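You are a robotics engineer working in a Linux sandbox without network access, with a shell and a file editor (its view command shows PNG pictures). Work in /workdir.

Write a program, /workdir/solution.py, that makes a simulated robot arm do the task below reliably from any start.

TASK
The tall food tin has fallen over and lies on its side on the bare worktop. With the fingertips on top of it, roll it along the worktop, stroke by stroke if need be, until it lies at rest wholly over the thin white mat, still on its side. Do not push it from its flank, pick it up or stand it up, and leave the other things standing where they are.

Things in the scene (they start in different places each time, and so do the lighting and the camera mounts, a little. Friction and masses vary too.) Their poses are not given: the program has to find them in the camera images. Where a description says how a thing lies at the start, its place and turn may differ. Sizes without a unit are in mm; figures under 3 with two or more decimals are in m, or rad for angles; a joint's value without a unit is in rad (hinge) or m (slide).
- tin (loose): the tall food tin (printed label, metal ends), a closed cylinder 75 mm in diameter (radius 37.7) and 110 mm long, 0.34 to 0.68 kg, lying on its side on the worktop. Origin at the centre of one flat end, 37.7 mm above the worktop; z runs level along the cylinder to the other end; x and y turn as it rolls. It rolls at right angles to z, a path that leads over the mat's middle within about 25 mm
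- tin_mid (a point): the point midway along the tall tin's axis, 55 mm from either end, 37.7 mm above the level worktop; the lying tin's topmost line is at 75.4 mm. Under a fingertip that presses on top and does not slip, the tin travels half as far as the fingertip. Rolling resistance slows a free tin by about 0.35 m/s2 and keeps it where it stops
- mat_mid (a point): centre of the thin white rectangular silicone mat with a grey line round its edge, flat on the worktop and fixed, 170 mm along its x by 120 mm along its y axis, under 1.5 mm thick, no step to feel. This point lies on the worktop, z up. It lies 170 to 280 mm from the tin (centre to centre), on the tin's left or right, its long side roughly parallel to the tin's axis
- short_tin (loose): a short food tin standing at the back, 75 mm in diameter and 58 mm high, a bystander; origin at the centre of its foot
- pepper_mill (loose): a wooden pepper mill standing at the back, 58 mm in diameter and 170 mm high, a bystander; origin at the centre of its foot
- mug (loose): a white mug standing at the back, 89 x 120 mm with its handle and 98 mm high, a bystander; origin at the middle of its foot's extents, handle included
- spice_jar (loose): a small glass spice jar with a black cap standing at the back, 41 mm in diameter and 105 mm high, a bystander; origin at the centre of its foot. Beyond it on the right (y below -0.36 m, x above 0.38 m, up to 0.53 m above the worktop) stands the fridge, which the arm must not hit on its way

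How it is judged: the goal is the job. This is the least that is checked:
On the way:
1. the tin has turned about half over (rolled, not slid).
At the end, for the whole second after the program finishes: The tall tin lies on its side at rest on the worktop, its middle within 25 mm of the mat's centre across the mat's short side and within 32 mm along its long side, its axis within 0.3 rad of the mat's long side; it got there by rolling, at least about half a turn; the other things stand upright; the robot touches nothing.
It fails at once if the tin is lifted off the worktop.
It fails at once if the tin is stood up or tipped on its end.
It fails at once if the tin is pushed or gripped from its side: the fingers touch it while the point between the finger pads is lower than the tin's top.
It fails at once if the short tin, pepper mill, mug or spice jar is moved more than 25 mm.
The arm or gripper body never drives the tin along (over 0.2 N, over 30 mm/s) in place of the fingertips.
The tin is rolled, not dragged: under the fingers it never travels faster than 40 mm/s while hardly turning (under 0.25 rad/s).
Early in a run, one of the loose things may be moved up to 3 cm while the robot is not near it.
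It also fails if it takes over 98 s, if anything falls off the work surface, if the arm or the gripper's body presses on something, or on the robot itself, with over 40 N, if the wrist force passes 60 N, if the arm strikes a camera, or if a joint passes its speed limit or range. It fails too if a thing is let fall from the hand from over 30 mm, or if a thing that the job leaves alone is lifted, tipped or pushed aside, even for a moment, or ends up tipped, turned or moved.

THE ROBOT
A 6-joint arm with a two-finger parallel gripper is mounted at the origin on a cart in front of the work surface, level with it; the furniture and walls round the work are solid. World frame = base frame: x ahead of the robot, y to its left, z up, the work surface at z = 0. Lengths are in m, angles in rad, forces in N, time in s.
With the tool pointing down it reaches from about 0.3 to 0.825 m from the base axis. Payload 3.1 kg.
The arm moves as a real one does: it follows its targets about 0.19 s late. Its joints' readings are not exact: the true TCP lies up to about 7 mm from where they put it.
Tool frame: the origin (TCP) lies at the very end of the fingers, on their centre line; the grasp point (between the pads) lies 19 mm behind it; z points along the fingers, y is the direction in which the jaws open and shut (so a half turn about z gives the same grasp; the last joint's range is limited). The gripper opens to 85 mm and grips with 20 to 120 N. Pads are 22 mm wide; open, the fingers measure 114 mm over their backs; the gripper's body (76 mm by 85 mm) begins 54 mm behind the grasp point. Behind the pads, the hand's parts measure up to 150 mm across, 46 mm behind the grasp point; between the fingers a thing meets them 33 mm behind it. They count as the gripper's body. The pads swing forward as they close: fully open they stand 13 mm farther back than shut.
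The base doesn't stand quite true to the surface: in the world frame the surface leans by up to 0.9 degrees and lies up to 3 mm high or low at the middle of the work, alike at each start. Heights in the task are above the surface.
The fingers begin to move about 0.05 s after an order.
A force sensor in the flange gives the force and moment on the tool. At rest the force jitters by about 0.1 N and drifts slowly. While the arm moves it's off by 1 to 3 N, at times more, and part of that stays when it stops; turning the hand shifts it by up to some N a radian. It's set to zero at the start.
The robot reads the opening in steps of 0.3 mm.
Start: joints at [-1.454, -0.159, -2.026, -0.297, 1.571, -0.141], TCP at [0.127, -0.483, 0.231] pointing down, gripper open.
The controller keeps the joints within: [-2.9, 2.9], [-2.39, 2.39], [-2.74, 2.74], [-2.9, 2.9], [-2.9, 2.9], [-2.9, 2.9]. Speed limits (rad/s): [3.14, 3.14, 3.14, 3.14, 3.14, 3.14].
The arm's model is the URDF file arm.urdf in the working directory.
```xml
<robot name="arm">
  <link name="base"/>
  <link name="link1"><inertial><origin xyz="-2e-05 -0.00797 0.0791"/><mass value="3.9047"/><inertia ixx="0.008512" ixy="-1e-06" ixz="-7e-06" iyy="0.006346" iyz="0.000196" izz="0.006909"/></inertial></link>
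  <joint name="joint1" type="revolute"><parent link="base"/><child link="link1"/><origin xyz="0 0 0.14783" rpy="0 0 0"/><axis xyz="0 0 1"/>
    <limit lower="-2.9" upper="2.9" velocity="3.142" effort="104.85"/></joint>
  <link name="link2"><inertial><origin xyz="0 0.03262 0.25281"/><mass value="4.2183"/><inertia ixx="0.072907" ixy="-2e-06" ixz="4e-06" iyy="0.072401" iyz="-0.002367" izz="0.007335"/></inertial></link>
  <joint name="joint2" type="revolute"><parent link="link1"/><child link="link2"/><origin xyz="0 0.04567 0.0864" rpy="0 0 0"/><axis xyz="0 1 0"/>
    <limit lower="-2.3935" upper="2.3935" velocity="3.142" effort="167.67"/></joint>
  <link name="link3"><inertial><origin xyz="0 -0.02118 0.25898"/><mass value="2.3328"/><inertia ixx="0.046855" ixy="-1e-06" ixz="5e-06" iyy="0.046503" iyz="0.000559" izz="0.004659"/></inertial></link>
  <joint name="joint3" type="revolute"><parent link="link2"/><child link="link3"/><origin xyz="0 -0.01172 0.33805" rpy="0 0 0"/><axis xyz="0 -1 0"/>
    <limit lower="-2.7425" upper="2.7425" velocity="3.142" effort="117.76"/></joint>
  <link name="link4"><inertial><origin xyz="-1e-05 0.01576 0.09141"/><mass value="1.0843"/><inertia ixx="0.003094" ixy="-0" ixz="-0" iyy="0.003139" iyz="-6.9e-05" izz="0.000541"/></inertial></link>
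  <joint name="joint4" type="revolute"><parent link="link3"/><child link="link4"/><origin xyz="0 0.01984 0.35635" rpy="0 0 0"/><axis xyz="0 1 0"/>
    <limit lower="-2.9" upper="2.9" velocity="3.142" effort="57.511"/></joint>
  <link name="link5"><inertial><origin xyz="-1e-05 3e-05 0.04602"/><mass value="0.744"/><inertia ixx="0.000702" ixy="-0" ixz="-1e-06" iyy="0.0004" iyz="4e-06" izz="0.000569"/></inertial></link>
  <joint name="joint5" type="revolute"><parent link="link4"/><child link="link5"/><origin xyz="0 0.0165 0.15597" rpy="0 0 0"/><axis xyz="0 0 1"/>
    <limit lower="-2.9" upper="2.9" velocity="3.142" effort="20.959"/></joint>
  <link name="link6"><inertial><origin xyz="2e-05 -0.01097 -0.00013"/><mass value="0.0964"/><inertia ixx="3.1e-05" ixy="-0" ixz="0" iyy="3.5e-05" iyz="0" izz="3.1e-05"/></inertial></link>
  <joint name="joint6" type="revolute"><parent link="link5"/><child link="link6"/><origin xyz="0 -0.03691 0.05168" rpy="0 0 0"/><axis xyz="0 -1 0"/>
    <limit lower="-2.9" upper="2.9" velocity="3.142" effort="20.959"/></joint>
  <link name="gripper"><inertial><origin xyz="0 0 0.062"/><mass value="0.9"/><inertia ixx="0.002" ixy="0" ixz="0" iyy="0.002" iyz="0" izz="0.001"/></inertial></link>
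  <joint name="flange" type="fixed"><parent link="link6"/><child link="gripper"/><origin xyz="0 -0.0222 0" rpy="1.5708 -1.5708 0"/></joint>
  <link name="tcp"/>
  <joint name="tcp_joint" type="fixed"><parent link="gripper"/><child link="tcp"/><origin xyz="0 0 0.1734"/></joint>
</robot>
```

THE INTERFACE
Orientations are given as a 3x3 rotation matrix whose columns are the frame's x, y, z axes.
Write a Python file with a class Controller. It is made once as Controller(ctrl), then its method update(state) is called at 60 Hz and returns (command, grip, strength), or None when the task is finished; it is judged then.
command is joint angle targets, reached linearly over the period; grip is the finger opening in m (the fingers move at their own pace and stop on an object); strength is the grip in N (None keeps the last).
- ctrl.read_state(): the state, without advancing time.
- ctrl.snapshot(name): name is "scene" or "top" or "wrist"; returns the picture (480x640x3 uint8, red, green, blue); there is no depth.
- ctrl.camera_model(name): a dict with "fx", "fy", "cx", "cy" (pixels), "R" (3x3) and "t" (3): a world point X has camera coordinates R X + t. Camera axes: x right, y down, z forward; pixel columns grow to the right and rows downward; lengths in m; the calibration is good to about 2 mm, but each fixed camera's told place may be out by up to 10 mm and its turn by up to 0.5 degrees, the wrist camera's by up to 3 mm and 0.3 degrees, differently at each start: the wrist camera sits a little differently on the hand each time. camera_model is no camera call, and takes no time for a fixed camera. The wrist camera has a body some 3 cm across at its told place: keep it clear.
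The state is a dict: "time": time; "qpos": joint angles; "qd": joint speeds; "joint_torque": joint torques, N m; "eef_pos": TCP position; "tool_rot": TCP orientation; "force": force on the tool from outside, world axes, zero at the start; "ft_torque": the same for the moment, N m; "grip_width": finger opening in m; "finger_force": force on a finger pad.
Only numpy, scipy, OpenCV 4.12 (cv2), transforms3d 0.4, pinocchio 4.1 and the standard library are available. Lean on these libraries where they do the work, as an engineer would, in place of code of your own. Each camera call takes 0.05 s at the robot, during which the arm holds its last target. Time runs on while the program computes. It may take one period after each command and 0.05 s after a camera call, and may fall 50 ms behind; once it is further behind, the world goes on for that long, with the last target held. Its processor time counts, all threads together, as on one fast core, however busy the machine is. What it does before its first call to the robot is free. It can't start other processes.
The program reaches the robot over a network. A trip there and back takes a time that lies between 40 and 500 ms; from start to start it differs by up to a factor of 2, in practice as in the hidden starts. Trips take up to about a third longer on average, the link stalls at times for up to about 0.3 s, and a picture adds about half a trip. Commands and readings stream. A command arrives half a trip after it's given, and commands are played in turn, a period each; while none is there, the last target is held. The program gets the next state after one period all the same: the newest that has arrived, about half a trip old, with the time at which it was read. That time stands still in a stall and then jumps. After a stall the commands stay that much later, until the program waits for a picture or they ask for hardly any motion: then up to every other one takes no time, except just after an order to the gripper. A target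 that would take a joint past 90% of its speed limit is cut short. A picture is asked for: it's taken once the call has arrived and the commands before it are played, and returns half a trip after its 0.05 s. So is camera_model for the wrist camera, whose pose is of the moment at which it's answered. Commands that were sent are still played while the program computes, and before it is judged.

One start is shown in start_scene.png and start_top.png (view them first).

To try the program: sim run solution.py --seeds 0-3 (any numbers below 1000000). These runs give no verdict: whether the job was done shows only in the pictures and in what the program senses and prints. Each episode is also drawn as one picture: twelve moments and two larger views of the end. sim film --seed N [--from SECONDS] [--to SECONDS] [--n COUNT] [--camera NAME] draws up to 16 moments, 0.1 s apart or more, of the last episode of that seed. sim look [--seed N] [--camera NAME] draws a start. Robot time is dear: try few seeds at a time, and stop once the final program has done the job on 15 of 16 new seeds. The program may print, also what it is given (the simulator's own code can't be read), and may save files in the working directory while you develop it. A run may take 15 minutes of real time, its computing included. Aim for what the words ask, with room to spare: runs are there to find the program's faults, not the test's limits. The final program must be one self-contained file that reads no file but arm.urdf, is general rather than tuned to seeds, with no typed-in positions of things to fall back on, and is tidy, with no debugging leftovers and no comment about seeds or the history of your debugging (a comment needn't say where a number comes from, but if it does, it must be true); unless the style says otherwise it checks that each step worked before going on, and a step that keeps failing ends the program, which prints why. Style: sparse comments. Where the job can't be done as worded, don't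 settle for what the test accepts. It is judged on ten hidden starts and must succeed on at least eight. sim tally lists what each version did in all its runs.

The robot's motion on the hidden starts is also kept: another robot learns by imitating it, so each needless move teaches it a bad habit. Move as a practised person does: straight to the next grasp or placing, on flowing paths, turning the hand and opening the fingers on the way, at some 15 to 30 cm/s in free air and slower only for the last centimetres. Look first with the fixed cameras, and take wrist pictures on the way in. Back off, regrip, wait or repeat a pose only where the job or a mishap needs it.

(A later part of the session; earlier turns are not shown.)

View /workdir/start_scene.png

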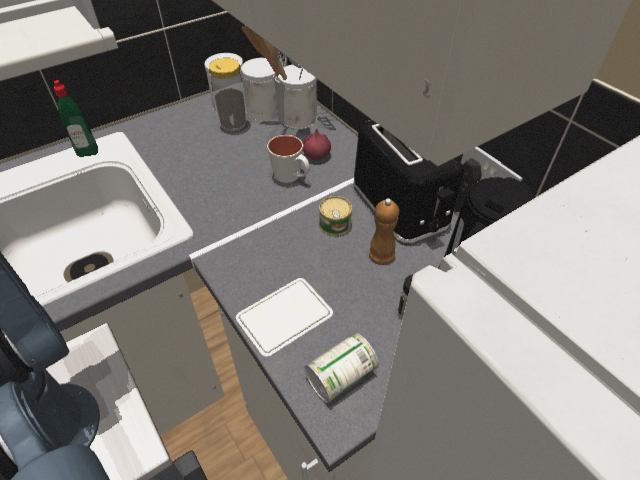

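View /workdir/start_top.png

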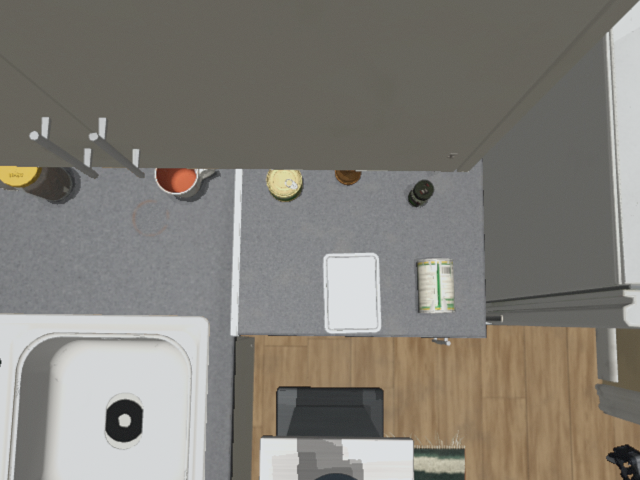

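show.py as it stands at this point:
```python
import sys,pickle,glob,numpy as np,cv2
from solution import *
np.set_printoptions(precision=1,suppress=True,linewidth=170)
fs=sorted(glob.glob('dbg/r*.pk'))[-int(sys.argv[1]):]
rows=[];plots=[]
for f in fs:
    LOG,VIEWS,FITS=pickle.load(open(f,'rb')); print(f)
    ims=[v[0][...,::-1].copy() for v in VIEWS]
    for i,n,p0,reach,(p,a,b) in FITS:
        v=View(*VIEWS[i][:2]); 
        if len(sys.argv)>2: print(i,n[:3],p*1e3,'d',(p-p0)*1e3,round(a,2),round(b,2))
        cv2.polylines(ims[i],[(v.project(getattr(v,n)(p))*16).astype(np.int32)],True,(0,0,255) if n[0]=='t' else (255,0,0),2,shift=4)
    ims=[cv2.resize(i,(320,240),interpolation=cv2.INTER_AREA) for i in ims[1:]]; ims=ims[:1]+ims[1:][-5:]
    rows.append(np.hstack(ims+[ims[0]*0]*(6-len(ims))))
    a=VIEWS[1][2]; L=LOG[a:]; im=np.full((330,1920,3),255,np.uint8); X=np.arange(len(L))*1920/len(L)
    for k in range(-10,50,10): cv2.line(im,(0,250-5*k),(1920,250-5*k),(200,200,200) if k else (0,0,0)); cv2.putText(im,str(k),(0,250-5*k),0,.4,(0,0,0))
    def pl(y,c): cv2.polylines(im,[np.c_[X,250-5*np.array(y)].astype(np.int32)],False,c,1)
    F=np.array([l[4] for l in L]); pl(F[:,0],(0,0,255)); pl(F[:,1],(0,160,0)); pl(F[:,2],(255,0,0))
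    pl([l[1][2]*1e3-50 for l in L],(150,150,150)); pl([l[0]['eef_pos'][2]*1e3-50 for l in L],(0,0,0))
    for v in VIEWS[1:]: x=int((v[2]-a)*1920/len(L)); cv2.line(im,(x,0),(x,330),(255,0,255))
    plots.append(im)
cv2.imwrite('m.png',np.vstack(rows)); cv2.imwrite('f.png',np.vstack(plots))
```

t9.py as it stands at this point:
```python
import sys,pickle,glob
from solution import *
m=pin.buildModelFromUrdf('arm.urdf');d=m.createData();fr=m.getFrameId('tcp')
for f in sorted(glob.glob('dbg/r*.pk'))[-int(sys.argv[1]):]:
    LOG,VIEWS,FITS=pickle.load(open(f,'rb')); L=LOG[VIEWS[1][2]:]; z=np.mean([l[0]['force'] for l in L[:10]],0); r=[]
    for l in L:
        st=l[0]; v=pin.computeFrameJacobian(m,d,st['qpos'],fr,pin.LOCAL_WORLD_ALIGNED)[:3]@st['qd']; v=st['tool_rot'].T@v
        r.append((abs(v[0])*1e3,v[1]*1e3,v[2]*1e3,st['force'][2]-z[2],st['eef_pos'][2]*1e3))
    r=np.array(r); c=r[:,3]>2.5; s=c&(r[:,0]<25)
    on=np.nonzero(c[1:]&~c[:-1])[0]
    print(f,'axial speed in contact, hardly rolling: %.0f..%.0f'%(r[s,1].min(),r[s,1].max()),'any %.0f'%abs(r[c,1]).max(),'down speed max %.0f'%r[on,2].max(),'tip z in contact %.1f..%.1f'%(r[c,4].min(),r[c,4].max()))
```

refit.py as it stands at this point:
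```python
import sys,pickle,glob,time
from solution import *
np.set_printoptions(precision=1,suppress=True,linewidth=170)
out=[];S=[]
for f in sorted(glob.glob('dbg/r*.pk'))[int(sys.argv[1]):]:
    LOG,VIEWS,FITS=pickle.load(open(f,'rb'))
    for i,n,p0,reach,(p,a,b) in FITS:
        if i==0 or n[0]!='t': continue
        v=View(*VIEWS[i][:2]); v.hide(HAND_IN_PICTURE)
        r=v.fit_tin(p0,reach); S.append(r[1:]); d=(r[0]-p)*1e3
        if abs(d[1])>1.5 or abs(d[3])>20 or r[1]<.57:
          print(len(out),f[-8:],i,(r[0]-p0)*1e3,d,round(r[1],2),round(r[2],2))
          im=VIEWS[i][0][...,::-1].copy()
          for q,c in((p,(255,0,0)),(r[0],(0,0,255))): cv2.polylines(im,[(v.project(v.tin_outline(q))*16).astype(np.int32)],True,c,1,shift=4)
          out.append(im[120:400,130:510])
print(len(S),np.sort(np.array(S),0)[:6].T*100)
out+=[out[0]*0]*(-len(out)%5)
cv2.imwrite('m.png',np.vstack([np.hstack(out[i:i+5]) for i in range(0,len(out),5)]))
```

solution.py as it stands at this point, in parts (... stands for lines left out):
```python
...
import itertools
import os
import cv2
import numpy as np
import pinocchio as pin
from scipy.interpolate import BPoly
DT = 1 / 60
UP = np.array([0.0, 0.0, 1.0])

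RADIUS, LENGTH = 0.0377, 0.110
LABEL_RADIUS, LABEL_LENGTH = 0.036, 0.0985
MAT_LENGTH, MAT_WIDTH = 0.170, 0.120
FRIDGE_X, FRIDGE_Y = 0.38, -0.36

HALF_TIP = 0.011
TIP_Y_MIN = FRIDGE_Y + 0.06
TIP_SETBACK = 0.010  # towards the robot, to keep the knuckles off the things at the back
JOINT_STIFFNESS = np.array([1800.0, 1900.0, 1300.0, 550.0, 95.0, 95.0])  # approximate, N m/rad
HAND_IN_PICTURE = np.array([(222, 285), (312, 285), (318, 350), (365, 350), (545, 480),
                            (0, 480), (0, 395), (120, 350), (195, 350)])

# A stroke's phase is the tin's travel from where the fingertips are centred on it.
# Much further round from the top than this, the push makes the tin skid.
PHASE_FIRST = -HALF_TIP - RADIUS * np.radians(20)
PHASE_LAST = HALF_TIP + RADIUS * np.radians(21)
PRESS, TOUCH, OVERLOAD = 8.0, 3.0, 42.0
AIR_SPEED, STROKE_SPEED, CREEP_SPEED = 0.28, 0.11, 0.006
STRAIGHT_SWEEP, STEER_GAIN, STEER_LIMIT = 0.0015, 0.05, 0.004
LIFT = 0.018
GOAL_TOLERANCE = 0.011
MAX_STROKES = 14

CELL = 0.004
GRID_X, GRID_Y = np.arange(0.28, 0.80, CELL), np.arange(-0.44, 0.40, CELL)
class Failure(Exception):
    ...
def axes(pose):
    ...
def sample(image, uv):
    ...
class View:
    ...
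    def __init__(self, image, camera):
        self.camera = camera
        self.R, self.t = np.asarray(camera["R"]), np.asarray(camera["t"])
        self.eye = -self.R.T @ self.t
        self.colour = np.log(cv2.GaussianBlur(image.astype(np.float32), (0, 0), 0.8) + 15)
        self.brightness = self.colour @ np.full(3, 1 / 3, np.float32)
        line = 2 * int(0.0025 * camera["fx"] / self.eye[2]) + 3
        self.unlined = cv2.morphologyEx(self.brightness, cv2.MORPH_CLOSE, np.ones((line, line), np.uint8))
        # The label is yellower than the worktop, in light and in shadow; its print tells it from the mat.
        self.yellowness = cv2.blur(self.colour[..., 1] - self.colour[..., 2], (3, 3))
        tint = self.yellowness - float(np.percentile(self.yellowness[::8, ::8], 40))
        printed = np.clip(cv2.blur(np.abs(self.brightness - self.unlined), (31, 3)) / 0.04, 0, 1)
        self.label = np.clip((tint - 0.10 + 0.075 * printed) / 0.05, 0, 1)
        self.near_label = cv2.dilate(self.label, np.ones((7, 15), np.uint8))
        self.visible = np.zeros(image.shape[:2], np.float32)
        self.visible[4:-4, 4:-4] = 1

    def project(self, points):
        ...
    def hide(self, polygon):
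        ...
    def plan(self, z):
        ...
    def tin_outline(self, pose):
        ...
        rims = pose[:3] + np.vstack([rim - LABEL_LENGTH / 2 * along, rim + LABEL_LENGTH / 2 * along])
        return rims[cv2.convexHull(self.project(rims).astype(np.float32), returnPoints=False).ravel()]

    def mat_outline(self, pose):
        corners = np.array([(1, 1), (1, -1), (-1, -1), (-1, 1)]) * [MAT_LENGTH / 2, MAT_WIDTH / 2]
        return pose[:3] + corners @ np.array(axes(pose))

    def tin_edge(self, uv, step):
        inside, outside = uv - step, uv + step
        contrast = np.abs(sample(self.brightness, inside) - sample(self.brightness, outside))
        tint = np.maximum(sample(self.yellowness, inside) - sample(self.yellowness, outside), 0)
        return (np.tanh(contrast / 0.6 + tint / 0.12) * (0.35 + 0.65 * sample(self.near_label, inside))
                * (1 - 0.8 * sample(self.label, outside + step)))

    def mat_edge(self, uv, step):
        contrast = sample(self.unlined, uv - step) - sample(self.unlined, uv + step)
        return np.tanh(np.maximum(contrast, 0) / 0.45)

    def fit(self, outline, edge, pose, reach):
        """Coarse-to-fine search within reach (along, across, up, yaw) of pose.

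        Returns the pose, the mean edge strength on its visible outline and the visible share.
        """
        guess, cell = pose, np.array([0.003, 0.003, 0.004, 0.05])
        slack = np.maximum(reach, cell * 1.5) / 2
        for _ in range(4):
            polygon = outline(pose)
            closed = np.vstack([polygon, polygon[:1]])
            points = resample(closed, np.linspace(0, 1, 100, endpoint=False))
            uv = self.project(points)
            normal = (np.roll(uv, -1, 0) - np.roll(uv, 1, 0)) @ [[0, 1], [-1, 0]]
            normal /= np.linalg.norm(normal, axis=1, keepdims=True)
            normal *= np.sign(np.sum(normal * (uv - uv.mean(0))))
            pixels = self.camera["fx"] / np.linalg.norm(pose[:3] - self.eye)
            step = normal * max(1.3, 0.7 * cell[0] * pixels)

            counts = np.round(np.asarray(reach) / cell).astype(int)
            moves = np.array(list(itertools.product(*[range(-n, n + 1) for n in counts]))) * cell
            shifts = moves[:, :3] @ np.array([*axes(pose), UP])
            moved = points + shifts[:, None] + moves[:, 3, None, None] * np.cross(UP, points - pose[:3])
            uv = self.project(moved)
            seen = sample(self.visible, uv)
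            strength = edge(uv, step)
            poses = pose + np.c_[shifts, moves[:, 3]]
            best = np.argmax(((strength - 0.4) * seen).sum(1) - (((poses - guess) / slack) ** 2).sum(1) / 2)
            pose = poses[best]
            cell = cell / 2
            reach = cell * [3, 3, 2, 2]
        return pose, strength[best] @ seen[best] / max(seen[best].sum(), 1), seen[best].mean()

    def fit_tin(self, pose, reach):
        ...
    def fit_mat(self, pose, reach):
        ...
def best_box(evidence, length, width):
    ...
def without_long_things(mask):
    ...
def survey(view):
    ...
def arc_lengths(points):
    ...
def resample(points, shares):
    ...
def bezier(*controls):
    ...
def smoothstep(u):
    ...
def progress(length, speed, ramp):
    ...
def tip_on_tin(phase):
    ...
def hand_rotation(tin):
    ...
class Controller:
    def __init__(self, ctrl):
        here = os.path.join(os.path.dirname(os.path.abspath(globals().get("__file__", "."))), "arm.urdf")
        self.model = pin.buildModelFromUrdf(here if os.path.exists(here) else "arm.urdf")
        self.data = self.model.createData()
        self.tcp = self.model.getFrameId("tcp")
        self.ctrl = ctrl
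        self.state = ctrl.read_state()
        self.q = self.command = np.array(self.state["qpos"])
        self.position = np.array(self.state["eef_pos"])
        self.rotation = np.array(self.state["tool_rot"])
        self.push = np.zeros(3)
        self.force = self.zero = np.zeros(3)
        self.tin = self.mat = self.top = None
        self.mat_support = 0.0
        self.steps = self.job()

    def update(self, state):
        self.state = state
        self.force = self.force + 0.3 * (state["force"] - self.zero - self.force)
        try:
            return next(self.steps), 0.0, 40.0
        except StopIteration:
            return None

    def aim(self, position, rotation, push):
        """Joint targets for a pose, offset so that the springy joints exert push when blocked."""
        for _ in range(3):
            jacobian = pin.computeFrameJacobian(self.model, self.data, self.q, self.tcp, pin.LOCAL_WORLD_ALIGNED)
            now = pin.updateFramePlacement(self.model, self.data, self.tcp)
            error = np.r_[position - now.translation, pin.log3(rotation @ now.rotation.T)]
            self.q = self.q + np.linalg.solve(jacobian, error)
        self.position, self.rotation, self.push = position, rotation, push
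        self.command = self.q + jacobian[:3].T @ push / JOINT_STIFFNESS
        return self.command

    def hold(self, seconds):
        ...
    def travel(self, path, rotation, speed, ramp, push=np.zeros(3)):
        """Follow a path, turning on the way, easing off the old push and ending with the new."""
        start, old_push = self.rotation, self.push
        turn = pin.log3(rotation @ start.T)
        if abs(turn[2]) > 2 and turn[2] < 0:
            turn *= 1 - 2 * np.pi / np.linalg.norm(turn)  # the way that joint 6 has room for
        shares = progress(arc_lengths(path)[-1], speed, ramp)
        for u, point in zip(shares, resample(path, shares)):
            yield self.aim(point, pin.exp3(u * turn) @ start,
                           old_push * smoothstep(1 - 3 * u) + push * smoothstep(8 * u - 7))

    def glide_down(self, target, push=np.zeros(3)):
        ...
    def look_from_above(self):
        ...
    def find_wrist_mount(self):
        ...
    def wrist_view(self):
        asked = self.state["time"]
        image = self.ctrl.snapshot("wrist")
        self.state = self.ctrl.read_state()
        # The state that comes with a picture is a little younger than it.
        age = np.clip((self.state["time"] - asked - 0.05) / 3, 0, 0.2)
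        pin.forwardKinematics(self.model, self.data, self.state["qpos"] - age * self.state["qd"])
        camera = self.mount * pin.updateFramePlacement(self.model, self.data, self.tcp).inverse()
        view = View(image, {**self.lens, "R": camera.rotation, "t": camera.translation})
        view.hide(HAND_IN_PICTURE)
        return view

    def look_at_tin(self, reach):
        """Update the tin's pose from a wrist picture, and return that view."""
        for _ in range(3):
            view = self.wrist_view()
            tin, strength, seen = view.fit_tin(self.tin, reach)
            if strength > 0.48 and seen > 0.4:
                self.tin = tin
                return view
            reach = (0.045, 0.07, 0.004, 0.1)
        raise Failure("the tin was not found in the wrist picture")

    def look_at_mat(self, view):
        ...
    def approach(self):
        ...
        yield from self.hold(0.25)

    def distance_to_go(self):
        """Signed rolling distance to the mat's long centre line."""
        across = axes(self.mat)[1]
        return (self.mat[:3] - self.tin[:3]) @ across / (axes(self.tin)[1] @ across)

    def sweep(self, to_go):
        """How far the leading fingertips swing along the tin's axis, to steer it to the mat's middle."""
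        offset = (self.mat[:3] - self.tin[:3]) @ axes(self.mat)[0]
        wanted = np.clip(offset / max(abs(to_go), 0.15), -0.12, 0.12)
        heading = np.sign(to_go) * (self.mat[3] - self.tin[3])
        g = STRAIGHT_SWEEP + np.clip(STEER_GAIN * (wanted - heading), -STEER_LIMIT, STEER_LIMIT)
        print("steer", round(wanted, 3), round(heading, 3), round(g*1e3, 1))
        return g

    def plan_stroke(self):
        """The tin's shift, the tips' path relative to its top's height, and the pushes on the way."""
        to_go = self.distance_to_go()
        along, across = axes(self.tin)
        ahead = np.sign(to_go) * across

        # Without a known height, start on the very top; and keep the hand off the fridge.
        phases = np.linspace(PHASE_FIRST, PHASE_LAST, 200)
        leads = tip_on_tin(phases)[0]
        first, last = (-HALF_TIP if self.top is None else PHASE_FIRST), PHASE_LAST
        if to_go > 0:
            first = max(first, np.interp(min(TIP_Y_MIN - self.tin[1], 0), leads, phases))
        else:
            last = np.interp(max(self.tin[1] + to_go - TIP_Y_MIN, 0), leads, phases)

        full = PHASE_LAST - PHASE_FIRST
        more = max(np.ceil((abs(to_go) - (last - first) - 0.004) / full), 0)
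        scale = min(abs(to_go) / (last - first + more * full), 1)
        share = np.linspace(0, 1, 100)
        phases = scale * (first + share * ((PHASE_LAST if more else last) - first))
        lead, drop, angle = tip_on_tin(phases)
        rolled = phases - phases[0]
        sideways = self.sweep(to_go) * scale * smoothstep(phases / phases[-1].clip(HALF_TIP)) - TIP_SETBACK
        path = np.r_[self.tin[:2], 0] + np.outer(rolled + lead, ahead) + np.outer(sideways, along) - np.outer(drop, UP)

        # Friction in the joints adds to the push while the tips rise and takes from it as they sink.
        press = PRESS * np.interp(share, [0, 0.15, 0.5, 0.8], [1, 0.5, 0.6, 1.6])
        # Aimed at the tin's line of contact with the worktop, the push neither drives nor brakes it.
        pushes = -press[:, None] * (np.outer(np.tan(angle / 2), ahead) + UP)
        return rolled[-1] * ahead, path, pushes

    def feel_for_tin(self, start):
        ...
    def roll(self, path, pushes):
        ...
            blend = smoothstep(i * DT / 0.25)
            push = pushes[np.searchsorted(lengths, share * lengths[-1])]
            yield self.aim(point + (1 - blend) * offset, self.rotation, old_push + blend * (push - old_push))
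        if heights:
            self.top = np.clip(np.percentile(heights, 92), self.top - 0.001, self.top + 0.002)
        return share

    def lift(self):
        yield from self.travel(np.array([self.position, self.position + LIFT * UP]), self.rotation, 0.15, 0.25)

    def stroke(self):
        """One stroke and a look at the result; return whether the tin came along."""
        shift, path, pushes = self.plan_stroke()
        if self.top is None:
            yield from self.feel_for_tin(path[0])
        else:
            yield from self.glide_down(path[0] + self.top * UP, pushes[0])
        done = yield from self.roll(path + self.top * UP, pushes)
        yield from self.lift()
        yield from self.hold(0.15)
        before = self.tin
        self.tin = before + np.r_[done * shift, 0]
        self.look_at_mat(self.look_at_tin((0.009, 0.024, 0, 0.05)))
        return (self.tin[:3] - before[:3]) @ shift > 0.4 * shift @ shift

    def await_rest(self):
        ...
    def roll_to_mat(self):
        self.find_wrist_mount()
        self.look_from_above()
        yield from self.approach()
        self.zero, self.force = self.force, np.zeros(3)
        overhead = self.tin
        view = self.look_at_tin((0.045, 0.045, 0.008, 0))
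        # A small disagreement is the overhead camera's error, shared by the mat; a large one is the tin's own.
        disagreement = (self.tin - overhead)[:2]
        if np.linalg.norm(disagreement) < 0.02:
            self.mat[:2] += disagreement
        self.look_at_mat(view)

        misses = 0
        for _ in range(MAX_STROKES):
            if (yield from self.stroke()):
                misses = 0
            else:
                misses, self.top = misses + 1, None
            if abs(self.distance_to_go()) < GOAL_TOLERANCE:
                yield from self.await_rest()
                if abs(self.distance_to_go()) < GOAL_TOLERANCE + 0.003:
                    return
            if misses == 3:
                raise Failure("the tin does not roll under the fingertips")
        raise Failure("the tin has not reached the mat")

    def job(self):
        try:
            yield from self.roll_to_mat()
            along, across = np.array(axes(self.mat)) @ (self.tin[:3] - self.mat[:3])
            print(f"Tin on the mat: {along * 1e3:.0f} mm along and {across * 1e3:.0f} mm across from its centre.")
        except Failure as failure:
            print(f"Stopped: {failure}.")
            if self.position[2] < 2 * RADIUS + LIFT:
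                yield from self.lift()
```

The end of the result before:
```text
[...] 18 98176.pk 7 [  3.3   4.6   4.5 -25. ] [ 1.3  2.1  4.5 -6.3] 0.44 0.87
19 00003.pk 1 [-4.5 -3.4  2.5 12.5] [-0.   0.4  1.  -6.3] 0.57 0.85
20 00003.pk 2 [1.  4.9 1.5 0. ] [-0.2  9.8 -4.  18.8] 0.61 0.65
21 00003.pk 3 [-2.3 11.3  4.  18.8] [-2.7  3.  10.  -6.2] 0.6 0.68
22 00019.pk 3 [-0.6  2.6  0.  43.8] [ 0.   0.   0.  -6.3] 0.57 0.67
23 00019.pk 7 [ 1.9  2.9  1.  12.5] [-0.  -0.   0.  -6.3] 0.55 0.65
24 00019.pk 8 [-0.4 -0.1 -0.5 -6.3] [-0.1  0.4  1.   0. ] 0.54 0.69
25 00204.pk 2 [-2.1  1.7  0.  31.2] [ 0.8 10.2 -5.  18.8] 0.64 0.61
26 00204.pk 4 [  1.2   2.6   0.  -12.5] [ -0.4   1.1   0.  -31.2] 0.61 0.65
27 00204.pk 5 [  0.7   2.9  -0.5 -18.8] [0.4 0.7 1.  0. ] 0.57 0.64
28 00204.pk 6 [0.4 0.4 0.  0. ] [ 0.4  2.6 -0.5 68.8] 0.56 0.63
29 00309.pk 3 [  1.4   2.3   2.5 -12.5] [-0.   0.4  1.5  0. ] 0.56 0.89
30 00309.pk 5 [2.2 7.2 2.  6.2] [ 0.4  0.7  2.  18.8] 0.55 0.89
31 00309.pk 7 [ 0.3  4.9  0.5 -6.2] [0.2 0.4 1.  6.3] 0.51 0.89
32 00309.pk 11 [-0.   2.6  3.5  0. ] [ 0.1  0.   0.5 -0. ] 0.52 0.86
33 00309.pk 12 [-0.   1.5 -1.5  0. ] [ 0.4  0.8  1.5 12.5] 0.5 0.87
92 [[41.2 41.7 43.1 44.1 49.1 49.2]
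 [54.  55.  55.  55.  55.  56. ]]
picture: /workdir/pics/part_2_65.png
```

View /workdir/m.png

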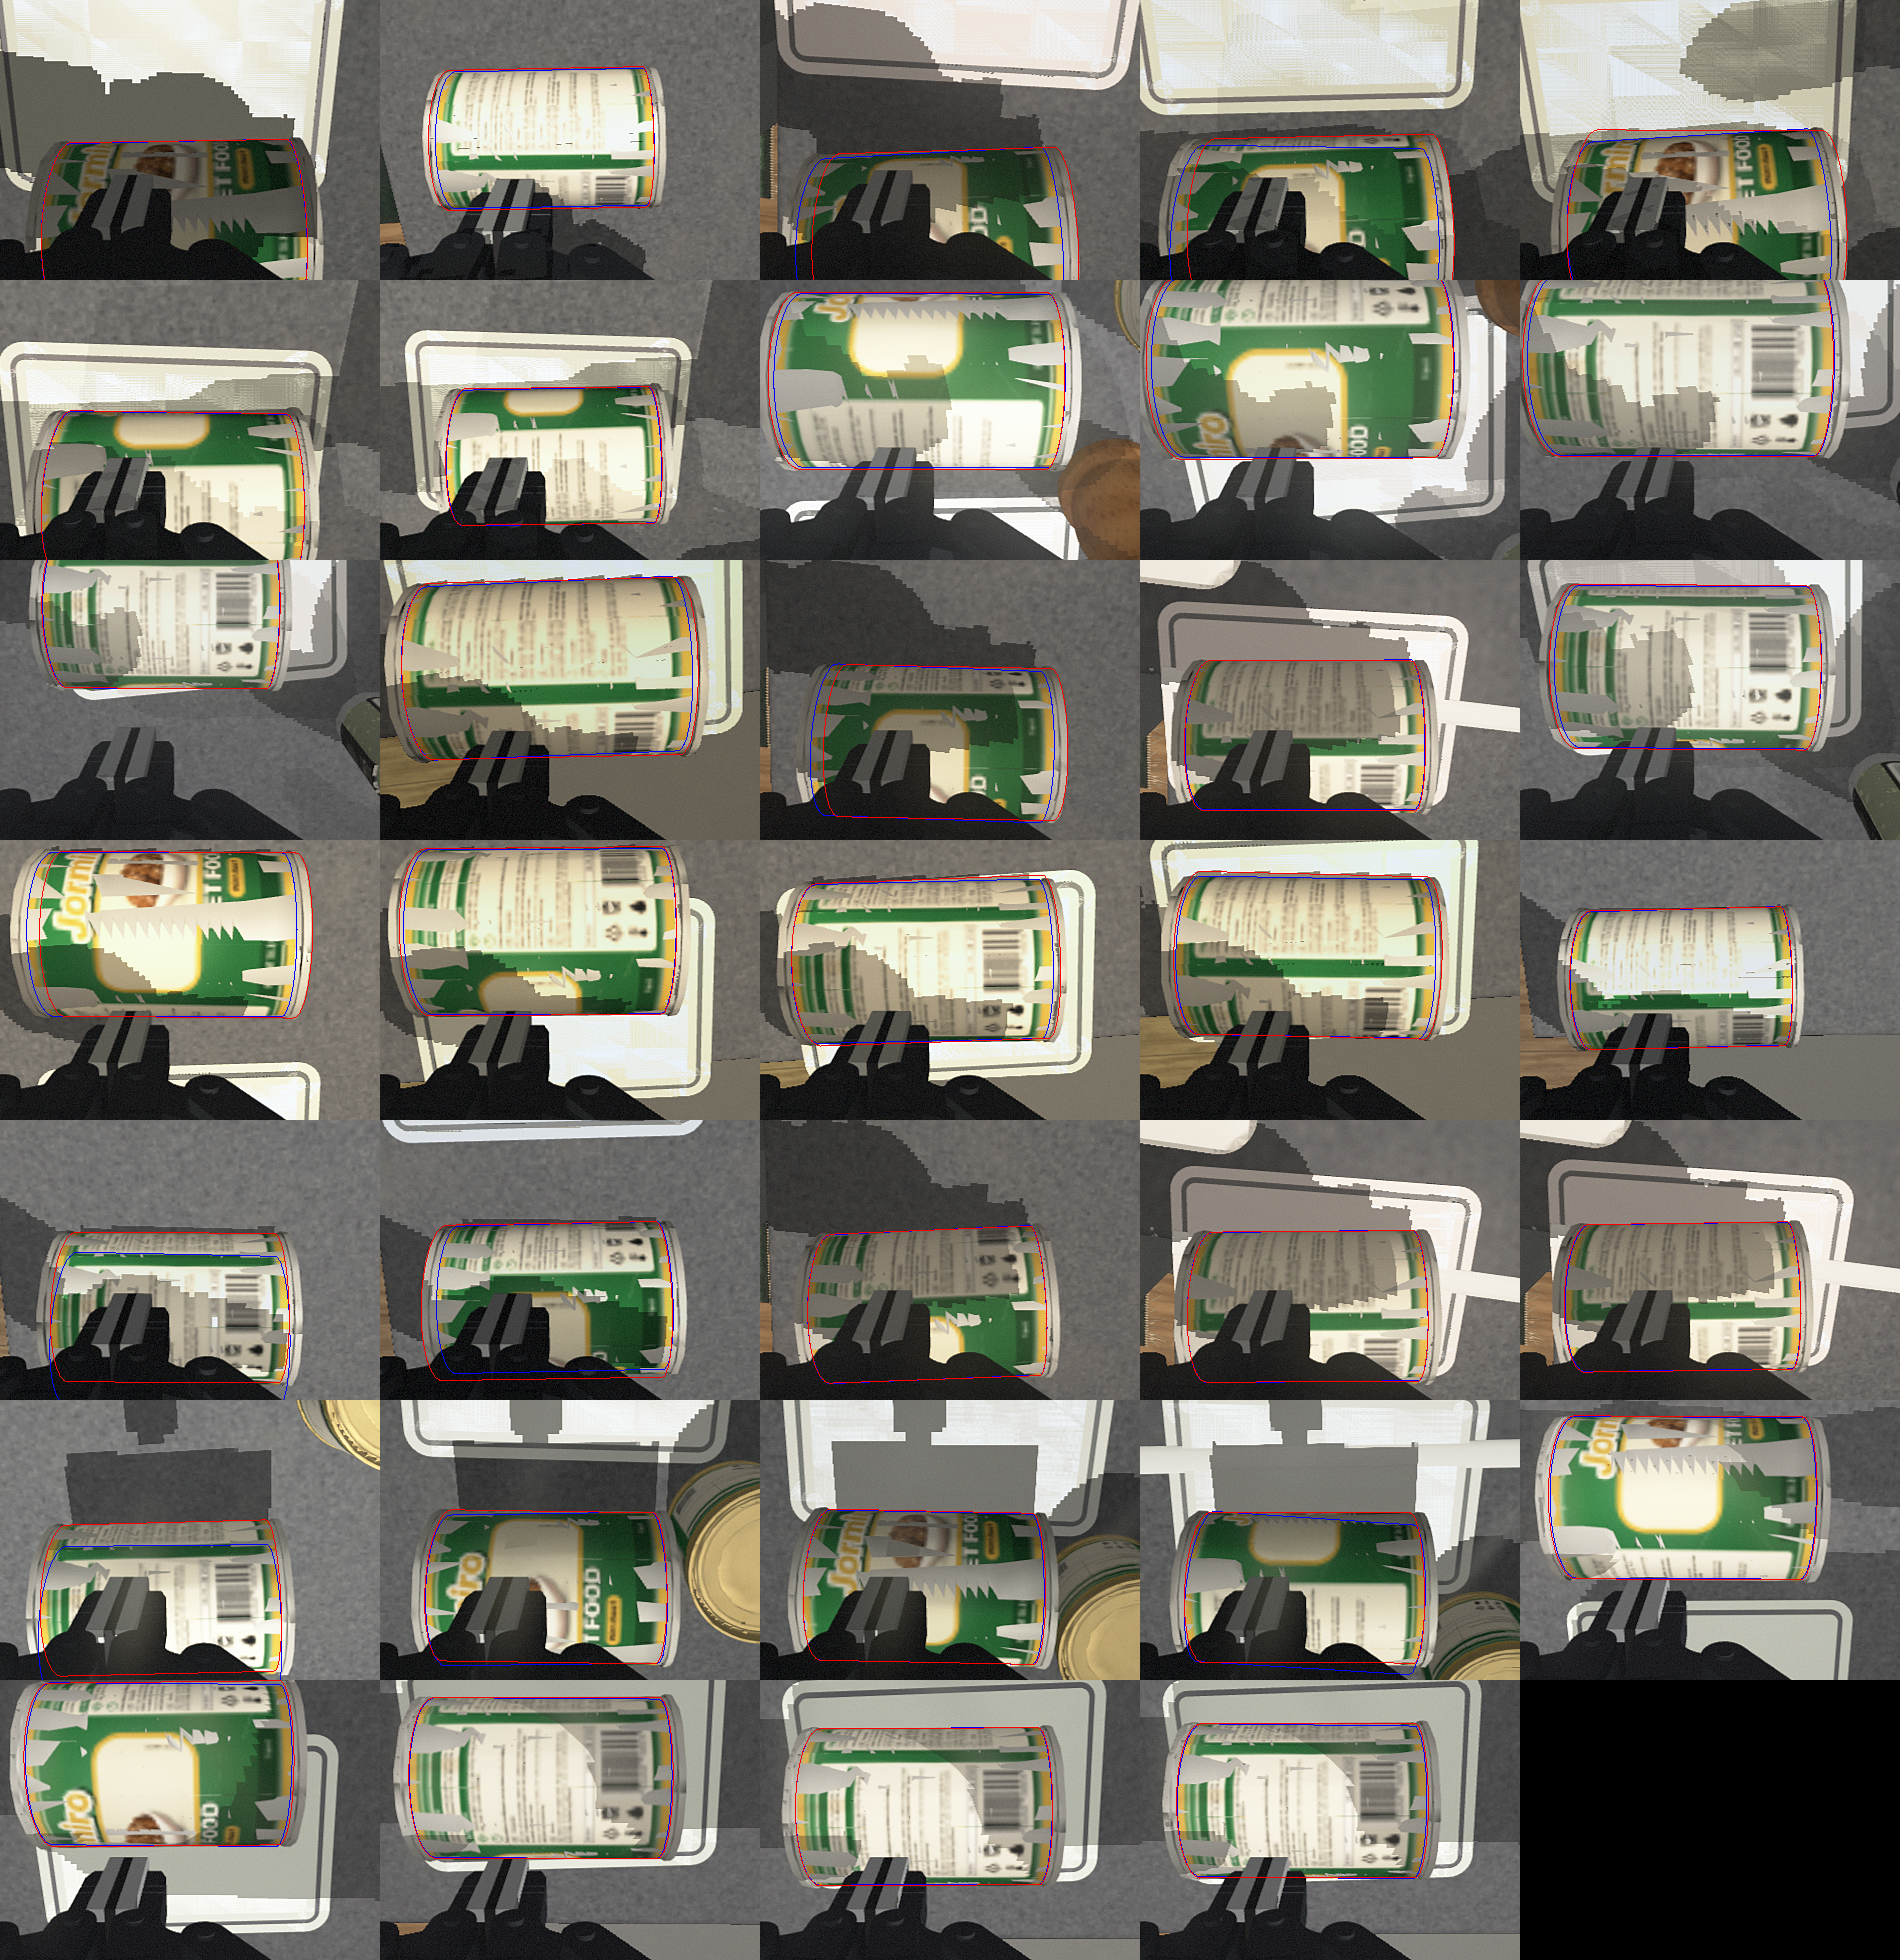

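```bash
cd /workdir; python - <<'E'
s=open('solution.py').read()
def rep(a,b):
    global s
    assert s.count(a)==1,a
    s=s.replace(a,b)
i=s.index("        # The label is yellower"); j=s.index("        self.visible = np.zeros")
s=s[:i]+'''        # The label is yellower than the worktop, in light and in shadow. Channel 0 marks its strong
        # colours, channel 1 also its pale parts, which differ from the mat only by their print.
        self.yellowness = cv2.blur(self.colour[..., 1] - self.colour[..., 2], (3, 3))
        tint = self.yellowness - float(np.percentile(self.yellowness[::8, ::8], 40))
        printed = np.clip(cv2.blur(self.unlined - self.brightness, (31, 3)) / 0.04 - 0.2, 0, 1)
        self.label = np.clip(np.dstack([tint - 0.10, tint - 0.10 + 0.07 * printed]) / 0.06, 0, 1)
        self.near_label = cv2.dilate(self.label, np.ones((7, 15), np.uint8))
'''+s[j:]
i=s.index("    def tin_edge"); j=s.index("    def mat_edge")
s=s[:i]+'''    def tin_edge(self, uv, step, on_side):
        inside, outside = uv - step, uv + step
        contrast = np.abs(sample(self.brightness, inside) - sample(self.brightness, outside))
        tint = np.maximum(sample(self.yellowness, inside) - sample(self.yellowness, outside), 0)
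        match = (0.35 + 0.65 * sample(self.near_label, inside)) * (1 - 0.7 * sample(self.label, outside + step))
        return np.tanh(contrast / 0.6 + tint / 0.12) * np.where(on_side, match[..., 1], match[..., 0])

'''+s[j:]
rep("def mat_edge(self, uv, step):","def mat_edge(self, uv, step, on_side):")
rep("strength = edge(uv, step)","strength = edge(uv, step, abs(np.gradient(points, axis=0) @ axes(pose)[0]) > 0.002)")
rep("self.look_at_tin((0.009, 0.024, 0, 0.05))","self.look_at_tin((0.009, 0.06, 0, 0.05))")
rep("strength > 0.48 and seen > 0.4","strength > 0.38 and seen > 0.4")
open('solution.py','w').write(s)
E
sed -i 's/r=v.fit_tin(p0,reach);/r=v.fit_tin(p0,(reach[0],.06 if i>1 else .045,*reach[2:]));/' refit.py; python refit.py 2
```

View /workdir/m.png

View /workdir/pics/part_2_65.png

```text
0 95651.pk 3 [-4.2  0.2 -1.  43.7] [  0.   0.  -2. -25.] 0.73 0.54
1 95682.pk 2 [  0.    4.5  -1.  -12.5] [ 0.2  1.9 -2.5 12.5] 0.8 0.57
2 95682.pk 3 [ 1.3  5.1 -3.5 31.3] [ 1.1  3.2 -4.  37.5] 0.68 0.56
3 95682.pk 5 [ 1.4  1.4 -1.  12.5] [ 0.2  0.7 -1.  25. ] 0.7 0.59
4 98090.pk 3 [  0.9  10.3   1.  -12.5] [ 0.3  0.4 -0.5 25. ] 0.67 0.68
5 00003.pk 2 [1.  4.5 0.5 0. ] [-0.2  9.5 -5.  18.8] 0.8 0.66
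6 00003.pk 3 [-0.1  8.2 -4.5  0. ] [ -0.4  -0.    1.5 -25. ] 0.68 0.7
7 00204.pk 2 [-2.2  1.3 -0.5 31.2] [ 0.7  9.8 -5.5 18.8] 0.74 0.61
8 00204.pk 6 [0.8 0.4 0.  0. ] [ 0.8  2.6 -0.5 68.8] 0.68 0.64
92 [[58.2 60.8 63.2 63.7 64.1 64.3]
 [54.  54.  54.  55.  55.3 56. ]]
```

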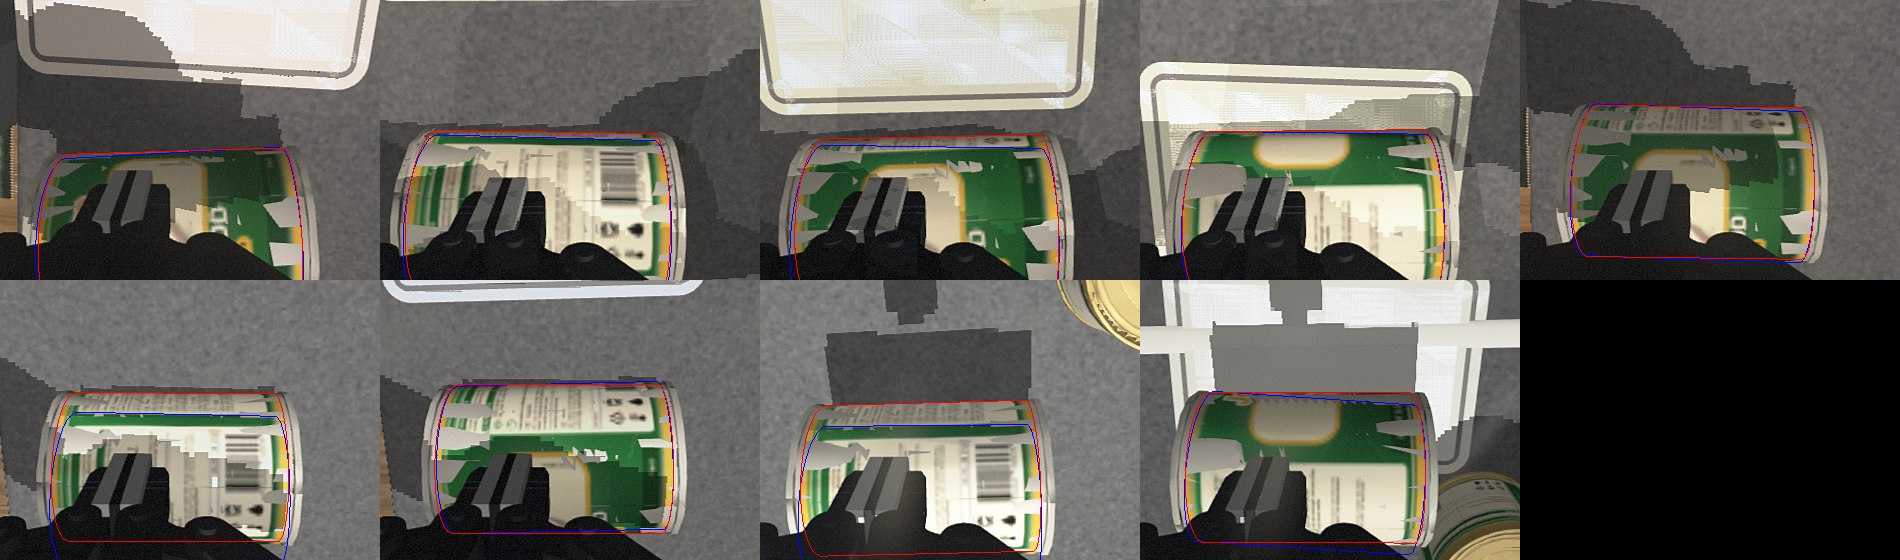

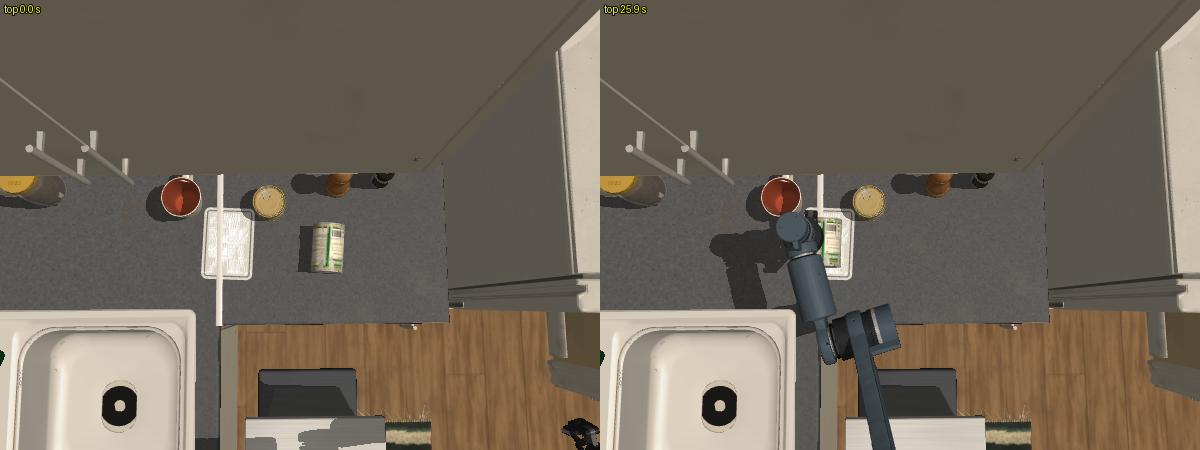

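View /workdir/m.png

View /workdir/f.png

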